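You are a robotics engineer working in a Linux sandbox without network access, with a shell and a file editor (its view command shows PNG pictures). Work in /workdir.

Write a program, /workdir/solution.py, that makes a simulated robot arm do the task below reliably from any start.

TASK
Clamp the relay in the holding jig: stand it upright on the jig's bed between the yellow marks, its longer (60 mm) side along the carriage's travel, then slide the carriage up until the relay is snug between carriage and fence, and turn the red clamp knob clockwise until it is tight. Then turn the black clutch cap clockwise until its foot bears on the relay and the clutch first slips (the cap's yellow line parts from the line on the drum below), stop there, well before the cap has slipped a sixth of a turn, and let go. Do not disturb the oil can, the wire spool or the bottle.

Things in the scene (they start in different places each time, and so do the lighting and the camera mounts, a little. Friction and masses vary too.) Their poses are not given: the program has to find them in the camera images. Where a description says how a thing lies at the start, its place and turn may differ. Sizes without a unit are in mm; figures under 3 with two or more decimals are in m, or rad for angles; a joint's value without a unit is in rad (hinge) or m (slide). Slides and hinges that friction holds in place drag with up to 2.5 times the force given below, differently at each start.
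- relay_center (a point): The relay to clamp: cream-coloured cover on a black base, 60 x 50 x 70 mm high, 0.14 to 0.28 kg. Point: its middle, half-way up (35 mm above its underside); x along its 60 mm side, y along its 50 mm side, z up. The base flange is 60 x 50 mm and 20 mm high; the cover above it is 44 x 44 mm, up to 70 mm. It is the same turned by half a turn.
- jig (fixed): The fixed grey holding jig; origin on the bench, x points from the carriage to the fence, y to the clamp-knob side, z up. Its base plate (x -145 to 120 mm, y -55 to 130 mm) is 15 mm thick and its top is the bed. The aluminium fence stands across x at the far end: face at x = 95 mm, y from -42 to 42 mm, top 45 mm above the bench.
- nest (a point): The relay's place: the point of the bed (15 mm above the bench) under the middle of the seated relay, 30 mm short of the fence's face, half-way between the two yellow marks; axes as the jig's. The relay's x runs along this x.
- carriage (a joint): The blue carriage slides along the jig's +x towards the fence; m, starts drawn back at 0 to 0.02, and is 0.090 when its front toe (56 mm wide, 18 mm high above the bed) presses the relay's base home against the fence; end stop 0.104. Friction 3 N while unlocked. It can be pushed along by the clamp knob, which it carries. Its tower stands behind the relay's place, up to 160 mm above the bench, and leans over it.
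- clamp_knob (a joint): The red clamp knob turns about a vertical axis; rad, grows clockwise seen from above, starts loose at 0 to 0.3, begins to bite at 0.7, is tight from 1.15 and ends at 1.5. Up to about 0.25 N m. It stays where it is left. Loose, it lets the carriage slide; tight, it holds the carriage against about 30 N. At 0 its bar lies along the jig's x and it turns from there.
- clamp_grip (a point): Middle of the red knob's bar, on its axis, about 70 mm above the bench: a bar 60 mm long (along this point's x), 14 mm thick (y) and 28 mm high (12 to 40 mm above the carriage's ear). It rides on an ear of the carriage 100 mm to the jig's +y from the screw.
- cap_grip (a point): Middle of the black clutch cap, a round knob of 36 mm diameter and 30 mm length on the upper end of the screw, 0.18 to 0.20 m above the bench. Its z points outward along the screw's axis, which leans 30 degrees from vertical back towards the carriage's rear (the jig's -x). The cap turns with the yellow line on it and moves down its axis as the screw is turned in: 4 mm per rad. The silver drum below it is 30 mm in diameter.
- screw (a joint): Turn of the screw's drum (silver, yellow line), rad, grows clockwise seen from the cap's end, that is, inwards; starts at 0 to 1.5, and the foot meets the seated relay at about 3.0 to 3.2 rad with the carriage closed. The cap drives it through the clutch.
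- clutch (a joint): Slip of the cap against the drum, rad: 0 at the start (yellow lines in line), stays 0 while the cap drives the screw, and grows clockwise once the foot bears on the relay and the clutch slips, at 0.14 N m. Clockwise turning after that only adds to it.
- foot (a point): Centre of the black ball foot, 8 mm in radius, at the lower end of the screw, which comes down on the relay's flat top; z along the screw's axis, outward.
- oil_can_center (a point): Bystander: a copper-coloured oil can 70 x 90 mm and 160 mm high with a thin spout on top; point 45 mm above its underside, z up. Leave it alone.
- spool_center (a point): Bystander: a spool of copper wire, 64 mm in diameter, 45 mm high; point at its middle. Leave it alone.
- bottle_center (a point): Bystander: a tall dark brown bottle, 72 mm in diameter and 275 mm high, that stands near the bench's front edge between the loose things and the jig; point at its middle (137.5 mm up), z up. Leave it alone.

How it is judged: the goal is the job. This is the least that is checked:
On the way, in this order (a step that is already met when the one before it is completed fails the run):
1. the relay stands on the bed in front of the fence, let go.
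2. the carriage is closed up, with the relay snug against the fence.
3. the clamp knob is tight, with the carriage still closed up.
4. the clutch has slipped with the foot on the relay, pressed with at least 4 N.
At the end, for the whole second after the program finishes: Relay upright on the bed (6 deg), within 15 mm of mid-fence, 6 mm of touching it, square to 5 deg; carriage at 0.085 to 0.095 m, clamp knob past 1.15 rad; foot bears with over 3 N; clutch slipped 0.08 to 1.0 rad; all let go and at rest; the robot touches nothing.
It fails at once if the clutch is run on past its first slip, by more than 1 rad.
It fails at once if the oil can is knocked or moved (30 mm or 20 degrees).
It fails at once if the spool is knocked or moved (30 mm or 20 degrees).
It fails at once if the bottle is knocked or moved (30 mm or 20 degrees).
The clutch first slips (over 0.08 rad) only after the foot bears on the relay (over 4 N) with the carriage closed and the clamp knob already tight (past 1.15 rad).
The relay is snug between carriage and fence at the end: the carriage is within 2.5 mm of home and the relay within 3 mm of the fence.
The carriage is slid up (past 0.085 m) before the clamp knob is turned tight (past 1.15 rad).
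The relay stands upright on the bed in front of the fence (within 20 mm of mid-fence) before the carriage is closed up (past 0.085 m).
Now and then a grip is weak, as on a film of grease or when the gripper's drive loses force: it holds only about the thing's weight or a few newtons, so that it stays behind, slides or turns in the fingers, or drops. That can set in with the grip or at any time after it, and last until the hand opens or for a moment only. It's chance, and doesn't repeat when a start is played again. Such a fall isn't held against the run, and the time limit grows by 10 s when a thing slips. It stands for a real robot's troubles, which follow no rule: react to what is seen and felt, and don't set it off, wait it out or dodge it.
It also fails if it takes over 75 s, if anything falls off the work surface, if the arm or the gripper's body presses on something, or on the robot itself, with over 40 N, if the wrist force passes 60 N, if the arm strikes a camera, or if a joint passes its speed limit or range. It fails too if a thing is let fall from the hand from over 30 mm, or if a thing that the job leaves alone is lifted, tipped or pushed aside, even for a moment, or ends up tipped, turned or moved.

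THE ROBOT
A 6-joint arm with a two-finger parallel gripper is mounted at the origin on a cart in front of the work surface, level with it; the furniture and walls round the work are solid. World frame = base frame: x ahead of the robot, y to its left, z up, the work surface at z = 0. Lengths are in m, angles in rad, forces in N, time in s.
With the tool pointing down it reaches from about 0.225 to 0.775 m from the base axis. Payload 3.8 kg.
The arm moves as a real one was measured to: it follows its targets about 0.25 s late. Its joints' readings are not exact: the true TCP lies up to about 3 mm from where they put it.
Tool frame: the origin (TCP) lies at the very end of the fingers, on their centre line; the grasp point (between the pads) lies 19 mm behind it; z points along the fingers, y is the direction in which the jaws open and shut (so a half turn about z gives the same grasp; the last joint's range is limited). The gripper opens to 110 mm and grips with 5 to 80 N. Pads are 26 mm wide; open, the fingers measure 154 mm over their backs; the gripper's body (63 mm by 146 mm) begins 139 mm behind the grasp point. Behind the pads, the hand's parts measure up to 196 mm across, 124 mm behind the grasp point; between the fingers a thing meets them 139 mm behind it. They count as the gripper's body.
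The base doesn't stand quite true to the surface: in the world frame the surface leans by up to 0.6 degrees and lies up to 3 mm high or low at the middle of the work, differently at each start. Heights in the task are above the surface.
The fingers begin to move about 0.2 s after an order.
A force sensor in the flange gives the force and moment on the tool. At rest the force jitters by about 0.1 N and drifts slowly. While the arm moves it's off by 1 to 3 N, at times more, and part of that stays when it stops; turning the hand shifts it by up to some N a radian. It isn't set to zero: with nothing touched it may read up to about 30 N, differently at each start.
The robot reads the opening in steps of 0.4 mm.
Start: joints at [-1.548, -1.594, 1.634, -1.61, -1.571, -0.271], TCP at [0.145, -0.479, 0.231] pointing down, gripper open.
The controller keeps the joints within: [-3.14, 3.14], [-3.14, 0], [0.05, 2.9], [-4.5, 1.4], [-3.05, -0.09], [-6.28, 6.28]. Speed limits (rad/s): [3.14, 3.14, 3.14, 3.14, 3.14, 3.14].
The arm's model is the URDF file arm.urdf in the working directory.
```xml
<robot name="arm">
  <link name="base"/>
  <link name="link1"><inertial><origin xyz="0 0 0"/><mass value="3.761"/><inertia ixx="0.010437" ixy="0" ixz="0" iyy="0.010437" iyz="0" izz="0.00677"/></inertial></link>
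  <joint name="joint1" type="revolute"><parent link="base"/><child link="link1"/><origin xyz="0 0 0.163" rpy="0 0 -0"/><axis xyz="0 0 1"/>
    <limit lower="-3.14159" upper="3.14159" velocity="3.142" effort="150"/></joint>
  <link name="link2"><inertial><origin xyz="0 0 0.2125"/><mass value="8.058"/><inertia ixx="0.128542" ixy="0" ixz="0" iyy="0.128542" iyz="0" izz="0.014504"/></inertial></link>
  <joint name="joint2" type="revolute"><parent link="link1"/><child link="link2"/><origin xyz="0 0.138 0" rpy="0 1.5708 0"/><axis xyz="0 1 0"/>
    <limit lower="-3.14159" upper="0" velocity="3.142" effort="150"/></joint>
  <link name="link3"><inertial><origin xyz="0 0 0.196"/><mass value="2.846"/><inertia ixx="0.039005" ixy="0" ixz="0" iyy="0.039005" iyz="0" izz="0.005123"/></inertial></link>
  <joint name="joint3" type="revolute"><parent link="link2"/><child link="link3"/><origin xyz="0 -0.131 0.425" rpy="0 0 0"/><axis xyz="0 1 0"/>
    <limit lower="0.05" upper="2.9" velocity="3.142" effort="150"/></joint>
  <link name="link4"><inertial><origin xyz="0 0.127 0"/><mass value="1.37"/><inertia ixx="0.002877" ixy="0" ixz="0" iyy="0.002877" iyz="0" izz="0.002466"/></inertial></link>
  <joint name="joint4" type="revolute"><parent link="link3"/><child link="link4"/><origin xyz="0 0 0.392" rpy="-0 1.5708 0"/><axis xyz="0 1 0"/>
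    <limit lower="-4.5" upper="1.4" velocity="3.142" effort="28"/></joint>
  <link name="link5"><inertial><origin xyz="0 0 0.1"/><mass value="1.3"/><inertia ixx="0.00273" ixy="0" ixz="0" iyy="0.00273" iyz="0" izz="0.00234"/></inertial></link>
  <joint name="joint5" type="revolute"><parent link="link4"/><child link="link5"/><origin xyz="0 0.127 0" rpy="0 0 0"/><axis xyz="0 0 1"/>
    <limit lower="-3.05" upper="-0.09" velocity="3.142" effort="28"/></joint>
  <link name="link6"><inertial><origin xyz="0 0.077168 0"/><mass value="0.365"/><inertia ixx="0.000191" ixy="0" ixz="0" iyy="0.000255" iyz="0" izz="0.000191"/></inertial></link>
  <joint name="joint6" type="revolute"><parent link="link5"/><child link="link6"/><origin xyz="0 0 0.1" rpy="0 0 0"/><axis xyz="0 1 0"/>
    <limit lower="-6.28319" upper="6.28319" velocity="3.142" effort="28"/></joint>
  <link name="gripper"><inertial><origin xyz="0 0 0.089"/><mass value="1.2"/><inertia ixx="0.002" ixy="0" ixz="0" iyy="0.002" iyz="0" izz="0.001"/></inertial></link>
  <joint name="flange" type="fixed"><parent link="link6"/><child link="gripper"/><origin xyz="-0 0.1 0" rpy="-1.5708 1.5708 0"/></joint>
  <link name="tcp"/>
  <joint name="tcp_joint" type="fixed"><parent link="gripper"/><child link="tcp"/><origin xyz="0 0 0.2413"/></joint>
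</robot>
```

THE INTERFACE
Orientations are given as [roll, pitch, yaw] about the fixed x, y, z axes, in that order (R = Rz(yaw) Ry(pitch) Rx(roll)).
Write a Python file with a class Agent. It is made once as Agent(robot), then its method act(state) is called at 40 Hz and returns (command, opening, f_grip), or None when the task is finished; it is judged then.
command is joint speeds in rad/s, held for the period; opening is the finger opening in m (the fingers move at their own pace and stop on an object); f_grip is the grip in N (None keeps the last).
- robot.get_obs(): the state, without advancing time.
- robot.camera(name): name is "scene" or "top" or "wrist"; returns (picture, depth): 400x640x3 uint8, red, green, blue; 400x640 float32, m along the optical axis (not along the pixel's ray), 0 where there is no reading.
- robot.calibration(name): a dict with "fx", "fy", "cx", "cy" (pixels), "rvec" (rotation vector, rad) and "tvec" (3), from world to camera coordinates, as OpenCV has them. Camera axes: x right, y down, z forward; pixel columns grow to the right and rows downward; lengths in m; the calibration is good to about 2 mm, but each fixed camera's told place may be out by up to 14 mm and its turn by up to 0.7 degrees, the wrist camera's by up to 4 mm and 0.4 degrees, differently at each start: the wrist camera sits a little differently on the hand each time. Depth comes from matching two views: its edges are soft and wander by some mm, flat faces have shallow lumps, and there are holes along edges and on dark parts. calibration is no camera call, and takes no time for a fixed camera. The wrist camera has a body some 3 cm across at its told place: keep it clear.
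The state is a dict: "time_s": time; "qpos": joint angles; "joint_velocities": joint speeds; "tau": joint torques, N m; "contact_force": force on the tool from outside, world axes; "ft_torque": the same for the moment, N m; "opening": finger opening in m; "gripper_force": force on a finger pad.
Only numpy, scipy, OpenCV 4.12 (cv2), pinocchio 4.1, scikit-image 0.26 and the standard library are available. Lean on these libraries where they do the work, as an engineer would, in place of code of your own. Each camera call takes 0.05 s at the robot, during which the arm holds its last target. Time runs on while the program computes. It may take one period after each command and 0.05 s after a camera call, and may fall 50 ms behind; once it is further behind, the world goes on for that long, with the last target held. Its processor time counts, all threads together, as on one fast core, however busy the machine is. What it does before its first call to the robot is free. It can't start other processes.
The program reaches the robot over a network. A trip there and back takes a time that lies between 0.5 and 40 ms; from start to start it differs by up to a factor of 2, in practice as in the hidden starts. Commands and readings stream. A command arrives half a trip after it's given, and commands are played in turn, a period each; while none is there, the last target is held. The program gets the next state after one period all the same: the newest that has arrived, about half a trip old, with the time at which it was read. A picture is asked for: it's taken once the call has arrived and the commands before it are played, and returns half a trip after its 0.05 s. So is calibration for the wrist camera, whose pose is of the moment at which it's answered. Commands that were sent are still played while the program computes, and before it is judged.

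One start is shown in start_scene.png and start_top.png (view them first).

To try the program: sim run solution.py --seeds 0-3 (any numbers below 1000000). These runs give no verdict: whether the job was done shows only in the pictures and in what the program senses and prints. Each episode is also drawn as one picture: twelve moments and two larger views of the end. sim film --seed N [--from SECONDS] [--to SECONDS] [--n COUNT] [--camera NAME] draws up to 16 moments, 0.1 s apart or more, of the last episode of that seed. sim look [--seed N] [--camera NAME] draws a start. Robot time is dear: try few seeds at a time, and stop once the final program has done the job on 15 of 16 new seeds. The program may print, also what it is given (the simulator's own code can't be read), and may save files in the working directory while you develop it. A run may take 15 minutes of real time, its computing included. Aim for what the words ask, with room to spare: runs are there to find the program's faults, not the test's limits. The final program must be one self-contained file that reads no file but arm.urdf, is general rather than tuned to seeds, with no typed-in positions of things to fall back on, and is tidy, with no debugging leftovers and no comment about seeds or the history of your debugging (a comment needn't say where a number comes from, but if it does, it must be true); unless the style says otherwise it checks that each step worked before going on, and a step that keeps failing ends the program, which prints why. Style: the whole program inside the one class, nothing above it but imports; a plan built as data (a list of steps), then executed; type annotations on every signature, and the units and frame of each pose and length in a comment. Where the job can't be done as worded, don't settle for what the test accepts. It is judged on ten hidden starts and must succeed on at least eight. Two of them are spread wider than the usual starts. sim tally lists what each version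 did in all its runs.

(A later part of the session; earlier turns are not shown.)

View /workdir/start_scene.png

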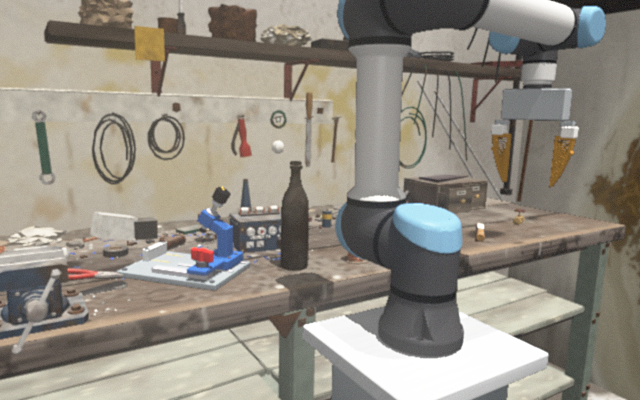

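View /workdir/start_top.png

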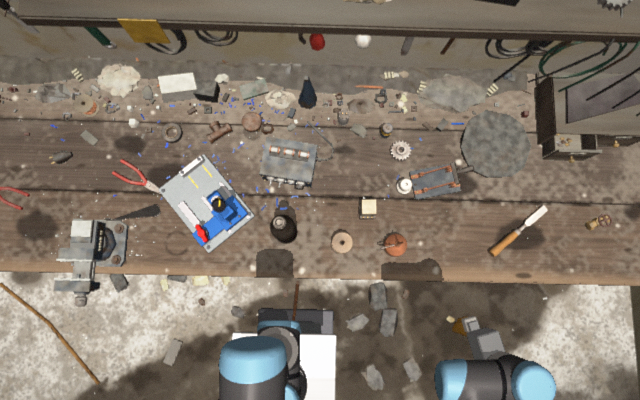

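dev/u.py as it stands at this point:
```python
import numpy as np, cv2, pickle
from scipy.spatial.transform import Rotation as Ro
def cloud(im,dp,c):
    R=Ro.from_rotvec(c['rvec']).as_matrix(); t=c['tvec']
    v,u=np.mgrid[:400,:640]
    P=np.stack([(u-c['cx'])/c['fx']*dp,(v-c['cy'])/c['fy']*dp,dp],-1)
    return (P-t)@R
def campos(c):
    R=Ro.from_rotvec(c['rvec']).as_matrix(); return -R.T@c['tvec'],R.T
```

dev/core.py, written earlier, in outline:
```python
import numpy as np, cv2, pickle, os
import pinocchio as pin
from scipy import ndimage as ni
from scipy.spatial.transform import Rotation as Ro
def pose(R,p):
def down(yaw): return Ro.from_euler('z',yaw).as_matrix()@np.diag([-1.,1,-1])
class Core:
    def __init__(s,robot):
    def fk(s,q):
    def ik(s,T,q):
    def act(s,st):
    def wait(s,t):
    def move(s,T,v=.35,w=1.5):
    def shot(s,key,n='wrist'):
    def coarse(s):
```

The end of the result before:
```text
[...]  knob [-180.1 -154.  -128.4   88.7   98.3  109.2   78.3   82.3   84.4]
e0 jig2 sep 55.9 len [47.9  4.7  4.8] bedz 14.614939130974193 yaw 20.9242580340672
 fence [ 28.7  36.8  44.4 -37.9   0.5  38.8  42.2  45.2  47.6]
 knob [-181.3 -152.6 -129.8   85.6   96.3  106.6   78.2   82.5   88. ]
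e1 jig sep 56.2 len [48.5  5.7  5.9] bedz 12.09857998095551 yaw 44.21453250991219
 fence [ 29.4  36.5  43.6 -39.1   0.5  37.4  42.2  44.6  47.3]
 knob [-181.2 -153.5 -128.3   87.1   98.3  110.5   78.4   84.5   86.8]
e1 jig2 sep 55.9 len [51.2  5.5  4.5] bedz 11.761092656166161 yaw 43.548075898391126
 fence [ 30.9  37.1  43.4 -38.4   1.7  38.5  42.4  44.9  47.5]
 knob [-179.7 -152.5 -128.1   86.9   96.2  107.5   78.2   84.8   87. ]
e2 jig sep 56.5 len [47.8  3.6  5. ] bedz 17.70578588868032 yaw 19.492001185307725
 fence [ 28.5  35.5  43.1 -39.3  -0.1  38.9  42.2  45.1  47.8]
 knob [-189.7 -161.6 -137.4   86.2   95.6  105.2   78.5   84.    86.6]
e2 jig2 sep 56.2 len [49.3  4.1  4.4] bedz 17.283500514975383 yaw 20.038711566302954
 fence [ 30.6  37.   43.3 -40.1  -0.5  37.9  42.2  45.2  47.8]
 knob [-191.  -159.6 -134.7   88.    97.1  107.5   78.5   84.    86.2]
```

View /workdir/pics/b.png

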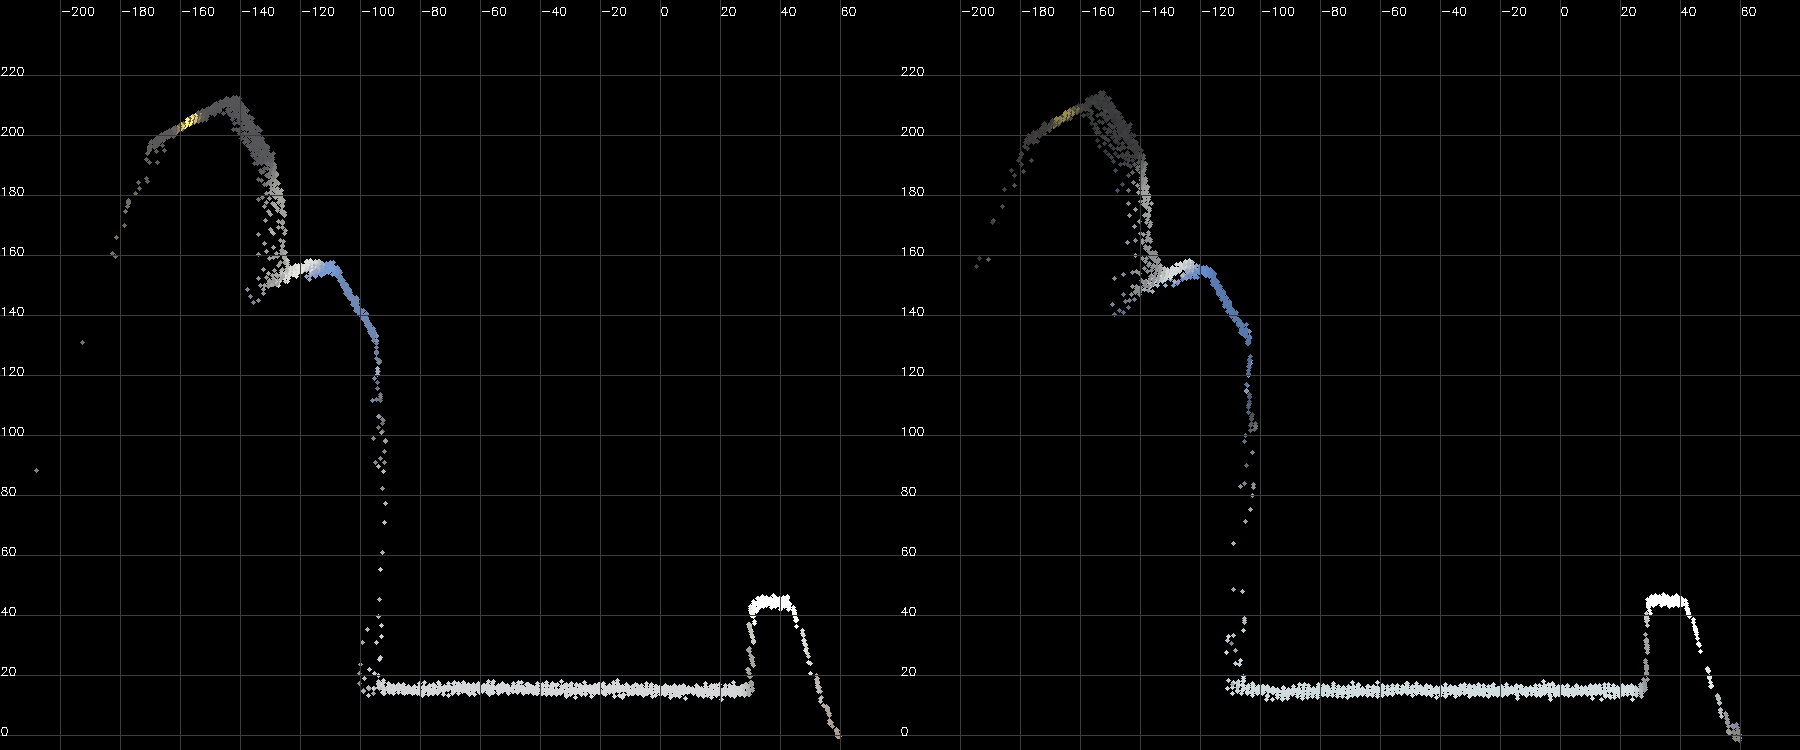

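```bash
cd /workdir/dev; cat > v8.py <<'E'
from u import *
from core import *
m=pin.buildModelFromUrdf('../arm.urdf');da=m.createData()
def fk(q):
    pin.framesForwardKinematics(m,da,q);return da.oMf[m.getFrameId('tcp')].homogeneous.copy()
np.set_printoptions(precision=1)
for n in('e0','e1','e2'):
    log,sh=pickle.load(open(f'../data/{n}.pkl','rb'))
    im,dp,c,st=sh['w0'];T=fk(st['qpos']);P=(cloud(im,dp,c)-T[:3,3])@T[:3,:3]
    f=(dp>0)&(P[...,2]>-.07)&(P[...,2]<-.02);Y=abs(P[...,1])
    y=np.mean([np.median(P[f&(abs(P[...,0])<.005)&(sg*P[...,1]<.062)&(sg*P[...,1]>.04)][:,1]) for sg in(1,-1)]);Y=abs(P[...,1]-y)
    x=np.median(P[f&(Y>.061)&(Y<.066)&(P[...,2]<-.045)][:,0])
    z=np.median(P[(dp>0)&(Y>.066)&(Y<.08)&(abs(P[...,2]+.124)<.008)&(P[...,0]>0)&(P[...,0]<.012)][:,2])
    print(n,'finger',x*1e3,y*1e3,z*1e3);A=[];b=[]
    for k in('cap0','cap1.5','cap3.0'):
        im,dp,c,st=sh[k];T=fk(st['qpos']);P=(cloud(im,dp,c)-T[:3,3])@T[:3,:3]
        f=(dp>0)&(np.hypot(P[...,0],P[...,1])<.045)&(P[...,2]>.05)&(P[...,2]<.12)
        z=np.median(P[f][:,2]);f&=abs(P[...,2]-z)<.004;z=np.median(P[f][:,2]);f&=abs(P[...,2]-z)<.003;f=ni.binary_fill_holes(f)&(dp>0)
        p=P[f].mean(0);print('  ',k,p*1e3,f.sum(),np.ptp(P[f],axis=0)*1e3,(T[:3,:3]@p+T[:3,3])*1e3)
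        A.append(np.c_[np.eye(3),T[:3,:2]]);b.append(T[:3,:3]@p+T[:3,3])
    s,res=np.linalg.lstsq(np.vstack(A),np.hstack(b),rcond=None)[:2];print('  err in tool',s[3:]*1e3,np.sqrt(res)*1e3)
    im,dp,c,st=sh['relay'];P=cloud(im,dp,c);H,S,V=cv2.split(cv2.cvtColor(im,cv2.COLOR_RGB2HSV))
    f=(dp>0.24)&(H<13)&(S>90)&(P[...,2]>.03)&(P[...,2]<.19);print('  can',np.percentile(P[f][:,2],[50,90,99,100])*1e3)
E
python v8.py
```

```text
e0 finger -8.259651034038761 -2.389647683367975 -126.31552723168194
   cap0 [14.9 -0.9 83.4] 783 [34.7 34.   5.2] [451.8 137.9 203.5]
   cap1.5 [ 1.2 10.2 83.4] 781 [32.4 33.5  5. ] [455.  139.8 205.5]
   cap3.0 [-10.9  -3.   83.4] 810 [34.2 34.2  5. ] [452.9 144.3 205.5]
  err in tool [ 1.9 -2.8] [0.4]
  can [ 49.3 109.8 112.1 185.7]
e1 finger -9.492093327401387 1.0882918446777843 -126.25550902332589
   cap0 [  7.9 -19.9  89.1] 740 [33.6 33.2  5.2] [539.3 130.6 201.9]
   cap1.5 [22.4  6.  89.1] 726 [34.5 32.7  5.5] [540.6 129.1 202. ]
   cap3.0 [-2.2 22.7 89.1] 781 [33.  33.2  5.3] [542.2 130.2 203.1]
  err in tool [1.1 1. ] [0.2]
  can [ 63.3 104.6 131.4 155.2]
e2 finger -8.735138285863723 -2.82272571200921 -126.85976714121801
   cap0 [12.2 -1.2 79.4] 809 [34.5 33.5  5.2] [478.9 132.3 208.2]
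   cap1.5 [ 1.7  8.9 79.4] 798 [33.  33.2  5.6] [481.2 133.2 209.7]
   cap3.0 [-9.1 -1.1 79.4] 822 [34.2 33.   5.9] [480.2 136.5 209.7]
  err in tool [ 1.4 -1.8] [0.3]
  can [ 49.8 100.8 144.5 162.5]
```

```bash
cd /workdir; cat > solution.py <<'E'
from collections.abc import Callable, Generator
from types import SimpleNamespace
from typing import Any

import cv2
import numpy as np
import pinocchio as pin
from scipy import ndimage
from scipy.spatial.transform import Rotation


class Agent:
    """Clamps the relay in the jig.

    Lengths are in m, angles in rad, forces in N, moments in N m, times in s. A pose is a 4x4
    matrix, in the world frame unless its comment names another. The other frames are:
      tool:  origin at the fingertips, z along the fingers, jaws along y, camera on the -x side;
      nest:  on the bed under the seated relay's middle, x towards the fence, y towards the knob;
      relay: middle of its underside, x along the 60 mm side, z up through the cover;
      cap:   middle of its end face, z outward along the screw, y as the nest's.
    Every action is a generator that yields one joint target per control period and raises
    RuntimeError if it sees that it has not worked.
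    """

    Motion = Generator[np.ndarray, None, Any]

    PERIOD = 0.025  # s
    JOINT_SPEED = 2.6  # rad/s, the most that is ever commanded
    TRIES = 4  # failures of one step that end the program

    # Hand, m in the tool frame.
    FINGER_SIDE_X = -0.0103  # face of the fingers that looks at the camera
    FINGER_ROOT_Z = -0.124  # face of the carriers on which the fingers sit

    # Relay, m in the relay frame: lower and upper corner of the flange and of the cover.
    RELAY_BOXES = np.array([[[-0.030, -0.025, 0.0], [0.030, 0.025, 0.020]],
                            [[-0.022, -0.022, 0.020], [0.022, 0.022, 0.070]]])
    RELAY_HEIGHT = 0.070
    COVER_WIDTH = 0.044
    RELAY_OPENING = 0.064  # jaws round the cover

    # Jig, m in the nest frame.
    FENCE_TOP = np.array([0.037, 0.0, 0.030])  # middle of the fence's top face
    KNOB_Y = 0.100
    KNOB_TOP_Z = 0.069
    KNOB_HOME_X = -0.075  # the knob's axis with the carriage home
    SCREW_LEAN = np.pi / 6  # rad from vertical, towards -x
    SCREW_LEAD = 0.004  # m/rad
    KNOB_TIGHT = 1.33  # rad, midway between tight and the end stop

    SAFE_Z = 0.315  # m, world: fingertip height that clears the bottle

    def __init__(self, robot: Any) -> None:
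        self.robot = robot
        self.model = pin.buildModelFromUrdf("arm.urdf")
        self.data = self.model.createData()
        self.tcp_id = self.model.getFrameId("tcp")
        self.state: dict[str, Any] = {}
        self.target = np.zeros(6)  # rad, joint target the controller holds
        self.opening = 0.110  # m, ordered
        self.grip = 40.0  # N, ordered
        self.mount = np.eye(4)  # wrist camera's pose, m, tool frame
        self.nest = np.eye(4)  # pose, m, world
        self.relay = np.eye(4)  # pose, m, world
        self.held = np.eye(4)  # relay's pose, m, tool frame
        self.knob = np.eye(4)  # pose of the middle of the knob's top, x along its bar; m, world
        self.cap = np.eye(4)  # pose, m, world
        self.cap_angle = 0.0  # rad, clockwise turn of the cap's line from the cap frame's x
        self.top_shift = np.zeros(2)  # m, world xy: correction to what the top camera measures
        self.clutter = np.zeros((0, 3))  # m, world: points on what stands on the bench
        self.bottle = np.zeros(2)  # m, world xy
        self.routine = self.execute(self.plan())

    # ------------------------------------------------------------------ plan

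    def plan(self) -> list[tuple[str, Callable[[], Motion], str]]:
        """The steps in order: name, action, and the step to go back to if it fails."""
        return [
            ("calibrate", self.calibrate_wrist_camera, "calibrate"),
            ("survey", self.survey_bench, "survey"),
            ("measure jig", self.measure_jig, "measure jig"),
            ("find relay", self.find_relay, "find relay"),
            ("pick relay", self.pick_relay, "find relay"),
            ("carry relay", self.carry_relay, "find relay"),
            ("seat relay", self.seat_relay, "find relay"),
            ("close carriage", self.close_carriage, "close carriage"),
            ("tighten knob", self.tighten_knob, "tighten knob"),
            ("turn cap", self.turn_cap, "turn cap"),
        ]

    def execute(self, steps: list[tuple[str, Callable[[], Motion], str]]) -> Motion:
        names = [name for name, _, _ in steps]
        failures = dict.fromkeys(names, 0)
        index = 0
        while index < len(steps):
            name, action, resume = steps[index]
            try:
                yield from action()
                index += 1
            except RuntimeError as reason:
                failures[name] += 1
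                print(f"{self.state['time_s']:.1f} s: '{name}' failed: {reason}")
                yield from self.back_out()
                if failures[name] == self.TRIES:
                    print(f"Giving up: '{name}' failed {self.TRIES} times, last because {reason}.")
                    return
                index = names.index(resume)
        print(f"{self.state['time_s']:.1f} s: the relay is clamped.")

    def act(self, state: dict[str, Any]) -> tuple[np.ndarray, float, float] | None:
        if not self.state:
            self.target = np.array(state["qpos"], dtype=float)
        self.state = state
        goal = next(self.routine, None)
        if goal is None:
            return None
        speed = (goal - self.target) / self.PERIOD
        speed /= max(1.0, np.abs(speed).max() / self.JOINT_SPEED)
        self.target = self.target + speed * self.PERIOD
        return speed, self.opening, self.grip

    @staticmethod
    def require(condition: Any, reason: str) -> None:
        if not condition:
            raise RuntimeError(reason)

    # ------------------------------------------------------------------ steps

    def calibrate_wrist_camera(self) -> Motion:
        """Corrects the camera's told place on the hand by where it sees the open fingers."""
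        yield from self.settle()
        told = self.camera_pose(self.robot.calibration("wrist"))
        self.mount = np.linalg.inv(self.tool()) @ told
        x, y, z = np.moveaxis(self.look(frame=self.tool()).points, -1, 0)
        half = self.state["opening"] / 2
        finger = (z > -0.070) & (z < -0.020)
        pads = [finger & (abs(x) < 0.005) & (abs(y - side * half) < 0.008) for side in (1, -1)]
        self.require(min(pad.sum() for pad in pads) > 50, "the fingers are not in view")
        middle = np.mean([np.median(y[pad]) for pad in pads])
        out = abs(y - middle) - half  # m outward from the pads
        flank = finger & (z < -0.045) & (out > 0.006) & (out < 0.011)
        root = (abs(z - self.FINGER_ROOT_Z) < 0.008) & (abs(x - 0.006) < 0.006) & (abs(out - 0.018) < 0.007)
        self.require(min(flank.sum(), root.sum()) > 50, "the fingers are not in view")
        self.mount[:3, 3] -= [np.median(x[flank]) - self.FINGER_SIDE_X, middle,
                              np.median(z[root]) - self.FINGER_ROOT_Z]

    def survey_bench(self) -> Motion:
        """Finds the jig, the bottle and the clutter roughly, from the top camera."""
        yield from self.settle()
        view = self.look_from_top()
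        z = view.points[..., 2]
        knob = self.largest(view.red & (abs(z - 0.075) < 0.025), 15, "the clamp knob")
        knob_xy = view.points[knob].mean(0)[:2]  # m, world
        reach = np.linalg.norm(view.points[..., :2] - knob_xy, axis=-1)
        tower = self.largest(view.blue & (reach < 0.18) & (z > 0.09), 10, "the carriage")
        tower_xy = view.points[tower].mean(0)[:2]  # m, world
        to_knob = knob_xy - tower_xy
        ahead = (view.points[..., :2] - tower_xy) @ [to_knob[1], -to_knob[0]] > 0
        fence = self.largest(ahead & (reach < 0.25) & (abs(z - 0.045) < 0.008) & (view.sat < 40)
                             & (view.val > 120), 30, "the fence")
        fence_xy = view.points[fence].mean(0)[:2]  # m, world
        yaw = self.jig_yaw(fence_xy, knob_xy)
        self.nest = self.pose([*fence_xy, 0.045], yaw) @ self.pose(-self.FENCE_TOP)
        neck = self.largest((z > 0.235) & (z < 0.290), 15, "the bottle")
        self.bottle = view.points[neck].mean(0)[:2]
        self.relay = self.pose(self.spot_relay(view))
        self.clutter = view.points[(z > 0.02) & (z < 0.29)]

    def measure_jig(self) -> Motion:
        """Refines the nest's pose with the wrist camera, from the bed, the fence and the knob."""
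        self.opening = 0.110
        above = self.nest @ self.pose([-0.145, 0.03, self.SAFE_Z - 0.015]) @ self.down(0.0)
        yield from self.travel(above, self.SAFE_Z)
        rough = self.nest[:2, 3].copy()  # m, world
        view = self.look(frame=self.nest)
        x, y, z = np.moveaxis(view.points, -1, 0)
        fence = self.largest((abs(x - 0.037) < 0.045) & (abs(y) < 0.08) & (abs(z - 0.030) < 0.010)
                             & (view.sat < 50), 150, "the fence")
        mid_x, mid_y, mid_z = np.median(view.points[fence], axis=0)
        plate = (abs(x - mid_x + 0.085) < 0.095) & (abs(y - mid_y - 0.037) < 0.08) & (abs(z - mid_z + 0.030) < 0.006)
        self.require(plate.sum() > 1500, "the jig's bed is not in view")
        bed = self.fit_plane(view.points[plate], 0.002)  # pose, m, rough nest frame
        points = self.into(bed, view.points)  # m, frame of the bed
        top = ndimage.binary_dilation(fence, iterations=2) & (abs(points[..., 2] - 0.030) < 0.004)
        knob = self.largest(view.red & (abs(points[..., 2] - self.KNOB_TOP_Z) < 0.005), 80, "the clamp knob")
        fence_xy, knob_xy = points[top].mean(0)[:2], points[knob].mean(0)[:2]
        self.require(abs(np.ptp(points[top][:, 1]) - 0.084) < 0.012, "the fence has the wrong length")
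        on_bed = self.pose([*fence_xy, 0.030], self.jig_yaw(fence_xy, knob_xy)) @ self.pose(-self.FENCE_TOP)
        self.nest = self.nest @ bed @ on_bed
        self.knob = self.nest @ self.measure_knob(self.reframe(view, bed @ on_bed))
        self.top_shift = self.nest[:2, 3] - rough
        self.bottle = self.bottle + self.top_shift
        self.clutter[:, :2] += self.top_shift
        self.relay[:2, 3] += self.top_shift

    def find_relay(self) -> Motion:
        self.opening = self.RELAY_OPENING
        x, y = self.relay[:2, 3]
        yield from self.travel(self.pose([x, y, self.SAFE_Z]) @ self.down(np.arctan2(y, x)), self.SAFE_Z)
        view = self.look()
        self.relay = self.locate_relay(view, self.relay[:3, 3])
        points = view.points[::2, ::2]
        self.nearby = points[(points[..., 2] > 0.02) & (points[..., 2] < 0.29)]

    def pick_relay(self) -> Motion:
        grasp = self.choose_grasp()  # tool pose, m, relay frame
        hover = self.pose([0, 0, 0.085])
        yield from self.move([hover @ self.relay @ grasp])
        self.relay = self.locate_relay(self.look(), self.relay[:3, 3])
        grasp = self.choose_grasp()
        yield from self.move([hover @ self.relay @ grasp, self.relay @ grasp], speed=0.15, limit=12.0)
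        yield from self.close(self.COVER_WIDTH, 50.0)
        self.held = np.linalg.inv(self.tool()) @ self.relay
        yield from self.move([self.pose([0, 0, 0.02]) @ self.ordered()], speed=0.1)
        self.held = self.locate_held_relay()

    def carry_relay(self) -> Motion:
        start = self.ordered()
        goal = self.nest @ self.pose([-0.003, 0, 0.045], self.seat_yaw()) @ np.linalg.inv(self.held)
        yield from self.travel(goal, self.SAFE_Z + 0.04)
        self.require(self.state["opening"] > self.COVER_WIDTH - 0.006, "the relay has dropped")

    def seat_relay(self) -> Motion:
        self.held = self.locate_held_relay()
        seat = self.nest @ self.pose([-0.003, 0, 0], self.seat_yaw()) @ np.linalg.inv(self.held)
        yield from self.move([self.pose([0, 0, 0.004]) @ seat], speed=0.12, limit=12.0)
        touched = yield from self.creep(np.array([0, 0, -1.0]), 0.008, 4.0)
        self.require(touched, "the relay did not touch the bed")
        yield from self.release(self.RELAY_OPENING)
        yield from self.move([self.pose([0, 0, 0.075]) @ self.ordered()])
        self.relay = self.locate_relay(self.look(), self.nest[:3, 3])
        seated = np.linalg.inv(self.nest) @ self.relay  # pose, m, nest frame
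        self.note("seated", seated)
        self.require(seated[2, 2] > 0.995 and abs(seated[0, 0]) > 0.995 and abs(seated[1, 3]) < 0.005
                     and -0.015 < seated[0, 3] < 0.003, "the relay does not stand between the marks")

    def close_carriage(self) -> Motion:
        yield from self.grip_knob()
        along = self.nest[:3, 0]
        left = self.KNOB_HOME_X - self.into(self.nest, self.knob[:3, 3])[0]  # m
        self.note("left", left)
        start = self.ordered()
        yield from self.move([self.pose(along * (left - 0.015)) @ start], speed=0.08)
        touched = yield from self.creep(along, 0.035, 12.0)
        self.note("touched", touched, self.into(self.nest, self.tool()[:3, 3]))
        knob = self.measure_knob(self.look(frame=self.nest))
        self.note("knob in hand", knob)
        self.knob = self.nest @ knob

    def tighten_knob(self) -> Motion:
        start = self.ordered()
        turn = self.KNOB_TIGHT - self.knob_angle()
        yield from self.move([start @ self.pose([0, 0, 0], turn)], spin=0.8)
        yield from self.release(0.034)
        yield from self.move([self.pose([0, 0, 0.05]) @ self.ordered()])
        knob = self.measure_knob(self.look(frame=self.nest))
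        self.knob = self.nest @ knob
        self.note("knob after", knob, self.knob_angle())

    def turn_cap(self) -> Motion:
        self.opening = 0.056
        lean = self.pose([0, 0, 0], rotvec=[0, -self.SCREW_LEAN, 0])
        self.cap = self.nest @ self.pose([-0.072, 0, 0.193]) @ lean
        yield from self.travel(self.cap @ self.pose([0, 0, 0.03]) @ self.down(0.0), 0.25)
        self.measure_cap()
        yield from self.move([self.cap @ self.pose([0, 0, 0.01]) @ self.down(0.0), self.cap @ self.pose([0, 0, -0.027]) @ self.down(0.0)], speed=0.1, limit=12.0)
        yield from self.close(0.036, 40.0)
        start = self.ordered()
        turn = 3.6 - self.cap_angle
        self.look()
        for angle in np.arange(0, turn, 0.7 * self.PERIOD):
            yield self.ik(start @ self.pose([0, 0, self.SCREW_LEAD * min(angle, 3.1 - self.cap_angle)], angle), self.target)
        yield from self.settle()
        yield from self.wait(0.3)
        self.look()
        yield from self.release(0.056)
        yield from self.move([self.ordered() @ self.pose([0, 0, -0.055])])
        self.measure_cap()
        yield from self.move([self.cap @ self.pose([-0.06, 0, 0.03]) @ self.down(np.pi)])
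        self.look()

    # ------------------------------------------------------------------ helpers of the steps

    def note(self, *args: Any) -> None:
        pass

    def seat_yaw(self) -> float:
        """The relay's turn in the nest (0 or pi) that keeps the camera away from the tower."""
        tool_x = self.held[0, :3]  # in the relay frame
        return 0.0 if tool_x[0] + 0.5 * tool_x[1] < 0 else np.pi

    def choose_grasp(self) -> np.ndarray:
        """The roomiest grasp of the upright relay's cover: tool pose, m, relay frame."""
        points = self.into(self.relay, np.vstack([self.clutter, self.nearby]))
        reach = np.linalg.norm(points[:, :2], axis=1)
        points = points[(reach < 0.15) & ((reach > 0.05) | (points[:, 2] > 0.085))]
        best, best_score = None, -np.inf
        for quarter in range(4):
            grasp = self.pose([0, 0, 0.038 if quarter % 2 else 0.028]) @ self.down(quarter * np.pi / 2)
            room = self.clearance(self.into(grasp, points), self.RELAY_OPENING)
            swing = abs(self.solve(self.relay @ grasp)[5] - self.target[5])
            score = min(room, 0.025) - 0.008 * (quarter % 2) - 0.001 * swing
            self.note("grasp", quarter, room, swing)
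            if score > best_score:
                best, best_score = grasp, score
        return best

    @staticmethod
    def clearance(points: np.ndarray, opening: float) -> float:
        """Least gap (m) between points (m, tool frame) and the hand as it comes in along its z."""
        half = opening / 2
        # Front face's z, middle's x, half sizes in x and y; m, tool frame.
        parts = [(0.0, 0.0, 0.013, half + 0.022), (-0.050, 0.0, 0.013, half + 0.033),
                 (-0.115, 0.0, 0.020, half + 0.043), (-0.158, 0.0, 0.032, 0.073),
                 (-0.200, -0.080, 0.018, 0.018)]
        gap = 1.0
        for front, mid_x, half_x, half_y in parts:
            outside = np.c_[abs(points[:, 0] - mid_x) - half_x, abs(points[:, 1]) - half_y, points[:, 2] - front]
            distance = np.linalg.norm(np.maximum(outside, 0), axis=1) + np.minimum(outside.max(1), 0)
            gap = min(gap, distance.min(initial=1.0))
        return gap

    def knob_angle(self) -> float:
        """The knob's last measured turn, rad clockwise."""
        bar = self.nest[:3, :3].T @ self.knob[:3, 0]
        return -np.arctan2(bar[1], bar[0])

    def grip_knob(self) -> Motion:
        self.opening = 0.034
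        yield from self.travel(self.knob @ self.pose([0, 0, 0.03]) @ self.down(0.0), 0.25)
        knob = self.measure_knob(self.look(frame=self.nest))
        self.note("knob", np.linalg.inv(self.nest) @ self.knob, knob)
        self.knob = self.nest @ knob
        yield from self.move([self.knob @ self.pose([0, 0, -0.022]) @ self.down(0.0)], speed=0.12, limit=12.0)
        yield from self.close(0.014, 50.0)

    def back_out(self) -> Motion:
        yield from self.release(min(0.110, self.state["opening"] + 0.02))
        yield from self.move([self.ordered() @ self.pose([0, 0, -0.06])], limit=np.inf)

    # ------------------------------------------------------------------ seeing

    def camera_pose(self, calibration: dict[str, Any]) -> np.ndarray:
        """A camera's told pose; m, world."""
        return np.linalg.inv(self.pose(calibration["tvec"], rotvec=calibration["rvec"]))

    def look(self, name: str = "wrist", frame: np.ndarray | None = None) -> SimpleNamespace:
        """One picture as per-pixel colours, rays and points (m, in `frame`, else world; NaN if unread)."""
        picture, depth = self.robot.camera(name)
        if name not in self.__dict__.setdefault("lenses", {}):
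            self.lenses[name] = self.robot.calibration(name)
        lens = self.lenses[name]
        camera = self.tool() @ self.mount if name == "wrist" else self.camera_pose(lens)
        if frame is not None:
            camera = np.linalg.inv(frame) @ camera
        rows, cols = np.indices(depth.shape, dtype=np.float32)
        rays = np.dstack([(cols - lens["cx"]) / lens["fx"], (rows - lens["cy"]) / lens["fy"], np.ones_like(rows)])
        rays = cv2.transform(rays.astype(np.float32), camera[:3, :3])
        depth = np.where(depth > 0, depth, np.nan).astype(np.float32)
        hue, sat, val = cv2.split(cv2.cvtColor(picture, cv2.COLOR_RGB2HSV))
        return SimpleNamespace(
            eye=camera[:3, 3], rays=rays, depth=depth, hue=hue, sat=sat, val=val, rgb=picture,
            points=rays * depth[..., None] + camera[:3, 3].astype(np.float32),
            red=((hue < 6) | (hue > 171)) & (sat > 120), blue=(abs(hue - 108.0) < 12) & (sat > 90))

    def reframe(self, view: SimpleNamespace, frame: np.ndarray) -> SimpleNamespace:
        """The view in another frame, whose pose (m) is given in the view's frame."""
        moved = {"eye": self.into(frame, view.eye), "rays": view.rays @ frame[:3, :3],
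                 "points": self.into(frame, view.points)}
        return SimpleNamespace(**{**vars(view), **moved})

    def look_from_top(self) -> SimpleNamespace:
        """The top camera's view of what the arm can reach, with z as the height above the bench."""
        view = self.look("top")
        x, y, z = np.moveaxis(view.points, -1, 0)
        reachable = (np.hypot(x, y) < 0.85) & (x > 0.2)
        bench = self.fit_plane(view.points[reachable & (abs(z) < 0.04)][::9], 0.005)
        z[:] = np.where(reachable, (view.points - bench[:3, 3]) @ bench[:3, 2], np.nan)
        view.points[..., :2] += self.top_shift
        return view

    def largest(self, mask: np.ndarray, least: int, what: str) -> np.ndarray:
        """The mask's largest connected patch, which must have `least` pixels."""
        labels, _ = ndimage.label(mask)
        sizes = np.bincount(labels.ravel(), minlength=2)[1:]
        self.require(sizes.max() >= least, f"{what} is not in view")
        return labels == sizes.argmax() + 1

    def fit_plane(self, points: np.ndarray, tolerance: float) -> np.ndarray:
        """Pose (m, the points' frame) of the roughly level plane on which most points lie."""
        design = np.c_[points[:, :2] - points[:, :2].mean(0), np.ones(len(points))]
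        slope = np.array([0, 0, np.median(points[:, 2])])
        for widen in (6, 4, 2, 1.5, 1, 1):
            inside = abs(points[:, 2] - design @ slope) < widen * tolerance
            slope = np.linalg.lstsq(design[inside], points[inside, 2], rcond=None)[0]
        tilt = Rotation.align_vectors([[-slope[0], -slope[1], 1]], [[0, 0, 1]])[0]
        return self.pose([*points[:, :2].mean(0), slope[2]], rotvec=tilt.as_rotvec())

    def jig_yaw(self, fence: np.ndarray, knob: np.ndarray) -> float:
        """Heading of the jig's x from the fence's middle and the knob's axis (xy, m, one level frame)."""
        run = fence - knob
        self.require(np.linalg.norm(run) > 1.2 * self.KNOB_Y, "fence and knob do not fit the jig")
        return np.arctan2(run[1], run[0]) + np.arcsin(self.KNOB_Y / np.linalg.norm(run))

    def spot_relay(self, view: SimpleNamespace) -> np.ndarray:
        """Rough place (m, world, on the bench) of the cream cover in the top camera's view."""
        cream = (abs(view.hue - 25.0) < 8) & (view.sat > 15) & (view.sat < 100) & (view.val > 150)
        cover = self.largest(cream & (abs(view.points[..., 2] - self.RELAY_HEIGHT) < 0.012), 50, "the relay")
        return view.points[cover].mean(0) * [1, 1, 0]

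    def outline(self, view: SimpleNamespace, mask: np.ndarray, plane: np.ndarray) -> np.ndarray:
        """Where the masked pixels' rays meet the plane (pose, m, view's frame): xy, m, its frame."""
        eye, rays = self.into(plane, view.eye), view.rays[mask] @ plane[:3, :3]
        return (eye - rays * eye[2] / rays[:, 2:])[:, :2]

    def square_face(self, view: SimpleNamespace, mask: np.ndarray) -> np.ndarray:
        """Pose (m, view's frame) of the near-square upper face in the mask, up to quarter turns."""
        points = view.points[mask]
        plane = self.fit_plane(points[points[:, 2] > np.percentile(points[:, 2], 90) - 0.012], 0.0015)
        level = np.zeros_like(mask)
        level[mask] = abs(self.into(plane, points)[:, 2]) < 0.003
        face = ndimage.binary_fill_holes(self.largest(ndimage.binary_opening(level), 200, "the relay's top"))
        xy = self.outline(view, face, plane)
        spread = (xy - xy.mean(0)) @ [1, 1j]
        return plane @ self.pose([*xy.mean(0), 0], np.angle(-(spread ** 4).sum()) / 4)

    def relay_depth(self, view: SimpleNamespace, mask: np.ndarray, relay: np.ndarray) -> np.ndarray:
        """Depth (m) the masked pixels would read of a relay at this pose (view's frame); inf off it."""
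        eye, rays = self.into(relay, view.eye), view.rays[mask] @ relay[:3, :3]
        hits = (self.RELAY_BOXES[:, :, None] - eye) / (rays + 1e-12)
        enter, leave = hits.min(1).max(-1), hits.max(1).min(-1)
        return np.where(enter < leave, enter, np.inf).min(0)

    def locate_relay(self, view: SimpleNamespace, guess: np.ndarray) -> np.ndarray:
        """Pose of the relay near `guess` (m, world, on the surface it rests on)."""
        offset = view.points - guess.astype(np.float32)
        near = (np.hypot(offset[..., 0], offset[..., 1]) < 0.06) & (offset[..., 2] < 0.085)
        face = self.square_face(view, self.largest(near & (offset[..., 2] > 0.055), 200, "the relay"))
        poses = [face @ self.pose([0, 0, -self.RELAY_HEIGHT], yaw) for yaw in (0, np.pi / 2)]
        floor = (poses[0][2, 3] - view.eye[2]) / view.rays[near][:, 2]
        misfit = [np.minimum(abs(np.minimum(self.relay_depth(view, near, pose), floor) - view.depth[near]), 0.02).sum()
                  for pose in poses]
        self.note("relay", poses[int(np.argmin(misfit))], misfit)
        return poses[int(np.argmin(misfit))]

    def locate_held_relay(self) -> np.ndarray:
        """The gripped relay's pose; m, tool frame."""
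        self.require(self.state["opening"] > self.COVER_WIDTH - 0.006, "the relay has dropped")
        hand = self.down(0.0)  # pose, tool frame: the fingertips with z pointing back at the wrist
        view = self.look(frame=self.tool() @ hand)
        x, y, z = np.moveaxis(view.points, -1, 0)
        between = (abs(x) < 0.045) & (abs(y) < 0.0205) & (z > 0.0) & (z < 0.07)
        face = hand @ self.square_face(view, self.largest(between, 200, "the relay"))
        up = face[:3, 2] * [1, 0, 1]
        tilt = Rotation.align_vectors([up], [self.held[:3, 2]])[0].as_matrix()
        held = np.eye(4)
        held[:3, :3] = tilt @ self.held[:3, :3]
        held[:3, 3] = face[:3, 3] * [1, 0, 1] - held[:3, 2] * self.RELAY_HEIGHT
        self.note("held", self.held, held)
        return held

    def measure_knob(self, view: SimpleNamespace) -> np.ndarray:
        """Pose of the knob's top, x along its bar; m, in the nest frame, as the view is."""
        near = view.red & (abs(view.points[..., 1] - self.KNOB_Y) < 0.045) & (abs(view.points[..., 2] - self.KNOB_TOP_Z) < 0.003)
        top = ndimage.binary_fill_holes(self.largest(near, 80, "the clamp knob"))
        xy = self.outline(view, top, self.pose([0, 0, self.KNOB_TOP_Z]))
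        spread = (xy - xy.mean(0)) @ [1, 1j]
        angle = np.angle((spread ** 2).sum() * np.exp(1.5j)) / 2 - 0.75
        return self.pose([*xy.mean(0), self.KNOB_TOP_Z], angle)

    def measure_cap(self) -> None:
        """Refines the cap's pose and reads its line's angle, looking down the screw."""
        view = self.look(frame=self.cap)
        x, y, z = np.moveaxis(view.points, -1, 0)
        end = (np.hypot(x, y) < 0.035) & (abs(z) < 0.016) & ~view.blue
        self.require(end.sum() > 300, "the cap is not in view")
        plane = self.pose([0, 0, np.median(z[end & (z > np.percentile(z[end], 70) - 0.003)])])
        face = ndimage.binary_fill_holes(self.largest(end & (abs(z - plane[2, 3]) < 0.003), 300, "the cap"))
        centre = self.outline(view, face, plane).mean(0)
        line = self.largest(face & (abs(view.hue - 26.0) < 10) & (view.sat > 90) & (view.val > 60), 15, "the cap's line")
        x, y = self.outline(view, line, plane).mean(0) - centre
        self.cap = self.cap @ plane @ self.pose([*centre, 0])
        self.cap_angle = (1.0 - np.arctan2(y, x)) % (2 * np.pi) - 1.0
        self.note("cap", self.into(self.nest, self.cap[:3, 3]), self.cap_angle, face.sum(), line.sum())

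    # ------------------------------------------------------------------ moving

    def wait(self, duration: float) -> Motion:
        for _ in range(round(duration / self.PERIOD)):
            yield self.target

    def settle(self) -> Motion:
        """Waits for the lagging arm to come to rest."""
        for _ in range(40):
            yield self.target
            if np.abs(self.state["qpos"] - self.target).max() < 0.0012:
                return

    def close(self, width: float, force: float) -> Motion:
        """Grips with `force` (N) and checks that the jaws stop at the thing's `width` (m)."""
        self.opening, self.grip = 0.0, force
        yield from self.wait(0.3)
        for _ in range(40):
            before = self.state["opening"]
            yield from self.wait(0.1)
            if abs(before - self.state["opening"]) < 0.0005:
                break
        yield from self.wait(0.1)
        self.note("closed", self.state["opening"], self.state["gripper_force"])
        self.require(abs(self.state["opening"] - width) < 0.008, "the jaws did not stop on the thing")

    def release(self, opening: float) -> Motion:
        self.opening = opening
        for _ in range(60):
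            yield self.target
            if self.state["opening"] > opening - 0.003:
                return

    def travel(self, goal: np.ndarray, height: float) -> Motion:
        """Goes to the tool pose `goal` with the fingertips at least `height` (m, world z) up."""
        path = [self.ordered(), goal.copy(), goal]
        for corner in path[:2]:
            corner[2, 3] = max(corner[2, 3], height)
        yield from self.move(path, speed=0.55, spin=2.2)

    def move(self, path: list[np.ndarray], speed: float = 0.3, spin: float = 2.0, limit: float = 30.0) -> Motion:
        """Moves the tool through the poses in straight lines with rounded corners, then rests.

        `speed` (m/s) and `spin` (rad/s) are peaks; a change in force over `limit` (N) stops it.
        """
        start = here = self.ordered()
        joints, legs, clock = self.target, [], 0.0
        for there in path:
            ahead = self.solve(there, joints)
            twist = ahead[5] - joints[5]
            swing = pin.log3((there @ self.pose([0, 0, 0], -twist))[:3, :3] @ here[:3, :3].T)
            shift = there[:3, 3] - here[:3, 3]
            need = max(np.linalg.norm(shift) / speed, np.abs(ahead - joints).max() / spin)
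            if need > 0.0005:
                duration = max(1.875 * need, 0.9 * need ** 0.4)
                begin = clock - 0.25 * min(duration, legs[-1][1]) if legs else 0.0
                legs.append((begin, duration, shift, swing, twist))
                here, joints, clock = there, ahead, begin + duration
        rest = self.state["contact_force"]
        for now in np.arange(self.PERIOD, clock + self.PERIOD, self.PERIOD):
            pose = start.copy()
            for begin, duration, shift, swing, twist in legs:
                u = np.clip((now - begin) / duration, 0, 1)
                u = u ** 3 * (10 - 15 * u + 6 * u * u)
                pose[:3, :3] = pin.exp3(u * swing) @ pose[:3, :3] @ pin.exp3(np.array([0, 0, u * twist]))
                pose[:3, 3] += u * shift
            if np.linalg.norm(self.state["contact_force"] - rest) > limit:
                yield from self.halt()
                raise RuntimeError("the hand ran into something")
            yield self.ik(pose, self.target)
        yield from self.settle()

    def halt(self) -> Motion:
        """Takes the target back to where the lagging arm is."""
        joints = np.array(self.state["qpos"])
        for _ in range(8):
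            yield joints

    def creep(self, direction: np.ndarray, distance: float, force: float) -> Motion:
        """Inches along `direction` (world) for at most `distance` (m); True once `force` (N) resists."""
        start, rest = self.ordered(), self.state["contact_force"]
        for gone in np.arange(0, distance, 0.006 * self.PERIOD):
            if (rest - self.state["contact_force"]) @ direction > force:
                yield from self.halt()
                return True
            yield self.ik(self.pose(direction * gone) @ start, self.target)
        return False

    # ------------------------------------------------------------------ geometry

    @staticmethod
    def pose(position: Any, yaw: float = 0.0, rotvec: Any = None) -> np.ndarray:
        """Pose from a position (m) and a turn about z or a rotation vector (rad), in the same frame."""
        pose = np.eye(4)
        pose[:3, :3] = pin.exp3(np.array([0, 0, yaw] if rotvec is None else rotvec, dtype=float))
        pose[:3, 3] = position
        return pose

    def down(self, yaw: float) -> np.ndarray:
        """Tool pose at a frame's origin, pointing along its -z, the camera on the side `yaw` (rad)."""
        return self.pose([0, 0, 0], yaw) @ np.diag([-1.0, 1.0, -1.0, 1.0])

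    @staticmethod
    def into(frame: np.ndarray, points: np.ndarray) -> np.ndarray:
        """Points (m) in the frame whose pose is given in the points' own frame."""
        return (points - frame[:3, 3]) @ frame[:3, :3]

    def fk(self, joints: np.ndarray) -> np.ndarray:
        pin.framesForwardKinematics(self.model, self.data, np.asarray(joints, dtype=float))
        return self.data.oMf[self.tcp_id].homogeneous.copy()

    def tool(self) -> np.ndarray:
        """The tool's measured pose; m, world."""
        return self.fk(self.state["qpos"])

    def ordered(self) -> np.ndarray:
        """The tool's ordered pose; m, world."""
        return self.fk(self.target)

    def ik(self, goal: np.ndarray, seed: np.ndarray) -> np.ndarray:
        """Joints near `seed` that put the tool at `goal` (pose, m, world)."""
        joints = seed.copy()
        for _ in range(60):
            pose = self.fk(joints)
            error = np.r_[goal[:3, 3] - pose[:3, 3], pin.log3(goal[:3, :3] @ pose[:3, :3].T)]
            if np.abs(error).max() < 1e-6:
                return joints
            jacobian = pin.computeFrameJacobian(self.model, self.data, joints, self.tcp_id, pin.LOCAL_WORLD_ALIGNED)
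            step = np.linalg.solve(jacobian.T @ jacobian + 1e-6 * np.eye(6), jacobian.T @ error)
            joints += step / max(1.0, np.abs(step).max() / 0.3)
        raise RuntimeError("a pose is out of reach")

    def solve(self, goal: np.ndarray, seed: np.ndarray | None = None) -> np.ndarray:
        """As ik for a distant pose: the last joint takes the shortest way that stays well in range."""
        seed = self.target if seed is None else seed
        joints = self.ik(goal, seed)
        joints[5] = seed[5] + (joints[5] - seed[5] + np.pi) % (2 * np.pi) - np.pi
        if abs(joints[5]) > 4.5:
            joints[5] -= 2 * np.pi * np.sign(joints[5])
        return joints
E
cat > dev/wrap.py <<'E'
import sys, os, pickle, importlib.util, numpy as np, time
sp=importlib.util.spec_from_file_location('sol','/workdir/solution.py');sol=importlib.util.module_from_spec(sp);sp.loader.exec_module(sol)
np.set_printoptions(precision=1,suppress=True,linewidth=200)
def fmt(a):
    if isinstance(a,np.ndarray) and a.shape==(4,4):
        from scipy.spatial.transform import Rotation as Ro
        return f"[{a[:3,3]*1000} {Ro.from_matrix(a[:3,:3]).as_euler('xyz',degrees=True)}]"
    if isinstance(a,np.ndarray): return str(a*1000)
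    if isinstance(a,(float,np.floating)): return f'{a:.4f}'
    if isinstance(a,list): return ' '.join(map(fmt,a))
    return str(a)
class Spy:
    def __init__(s,r,a): s.r=r;s.a=a
    def camera(s,n):
        im,dp=s.r.camera(n); s.a.shots.append((s.a.tag,n,im,dp,s.a.state,s.a.mount.copy(),s.a.nest.copy())); return im,dp
    def calibration(s,n):
        c=s.r.calibration(n); s.a.cal[n]=c; return c
class Logged(sol.Agent):
    verbose=True
    def __init__(s,r):
        s.log=[];s.shots=[];s.tag='';s.cal={}
        super().__init__(Spy(r,s))
    def plan(s):
        def w(n,f):
            def g():
                s.tag=n
                if s.verbose: print(f"-- {s.state['time_s']:.1f} {n}")
                yield from f()
            return g
        return [(n,w(n,f),r) for n,f,r in super().plan()]
    def note(s,*a):
        if s.verbose: print('   ',f"{s.state['time_s']:.1f}",*map(fmt,a))
    def save(s):
        n=f"{os.getpid()}_{int(time.time())%100000}_{int(abs(s.log[0][1]['contact_force'][0])*1000)}"
        pickle.dump(dict(log=s.log,shots=s.shots,cal=s.cal,nest=s.nest,cap=s.cap),open(f'/workdir/data/r{n}.pkl','wb'));print('saved',f'r{n}')
    def act(s,st):
        try: o=super().act(st)
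        except Exception: s.save(); raise
        s.log.append((s.tag,st,s.target.copy(),s.opening))
        if o is None: s.save()
        return o
E
cat > dev/run.py <<'E'
import sys; sys.path.insert(0,'/workdir/dev')
from wrap import Logged
class Agent(Logged): pass
E
sim run dev/run.py --seeds 0
```

```text
seed 0: ran (47.74 s)
  peaks (forces smoothed over 0.04 s; joint_speed as a share of its limit): {'wrist_N': 26.81, 'joint_speed': 0.64}
  printed:
    -- 0.0 calibrate
    -- 0.0 survey
    -- 0.1 measure jig
    -- 3.4 find relay
        5.7 relay [[ 531.8 -332.2   -3.3] [  0.7  -0.3 -13.8]] 6.2472 9.2216
    -- 5.7 pick relay
        5.7 grasp 0 -0.0169 0.3206
        5.7 grasp 1 -0.0161 1.8916
        5.7 grasp 2 -0.0169 2.8210
        5.7 grasp 3 -0.0161 1.2500
        7.5 relay [[ 531.2 -332.9   -2.7] [  0.8   0.2 -15.6]] 17.4083 22.9242
        7.5 grasp 0 -0.0136 0.0324
        7.5 grasp 1 -0.0156 1.5386
        7.5 grasp 2 -0.0136 3.1092
        7.5 grasp 3 -0.0156 1.6030
        9.8 closed 0.0429 49.9799
        10.7 held [[ 0.   0.  28.1] [-180.   -0.  180.]] [[ 0.1 -0.  27.9] [-180.    -0.2  180. ]]
    -- 10.7 carry relay
    -- 14.7 seat relay
        14.7 held [[ 0.1 -0.  27.9] [-180.    -0.2  180. ]] [[ 0.   0.  27.9] [-180.   -0.  180.]]
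        18.4 relay [[630.5 193.7  15.1] [ 0.9  0.1 19.8]] 50.4242 58.0463
        18.4 seated [[-3.   1.   0.5] [ 0.1 -0.  -0.4]]
    -- 18.4 close carriage
        20.5 knob [[-161.8  100.    69. ] [  0.    0.  -12.4]] [[-159.3  100.    69. ] [  0.    0.  -11.5]]
        22.4 closed 0.0119 49.9987
        22.4 left 0.0843
        28.9 touched True [-71.5  98.3  46.9]
        28.9 knob in hand [[-71.4  98.4  69. ] [  0.   0. -12.]]
    -- 28.9 tighten knob
        34.0 knob after [[-72.6  97.7  69. ] [  0.    0.  -75.4]] 1.3163
    -- 34.0 turn cap
        36.5 cap [-76.6  -0.8 191.5] 1.1901 1188 164
        38.7 closed 0.0333 39.9771
        45.0 cap [-72.1  -2.5 183.5] 3.6117 1207 162
    46.4 s: the relay is clamped.
    saved r1377_23526_9110
seed 0 drawn, picture: /workdir/pics/film_16_0.png
1 run
```

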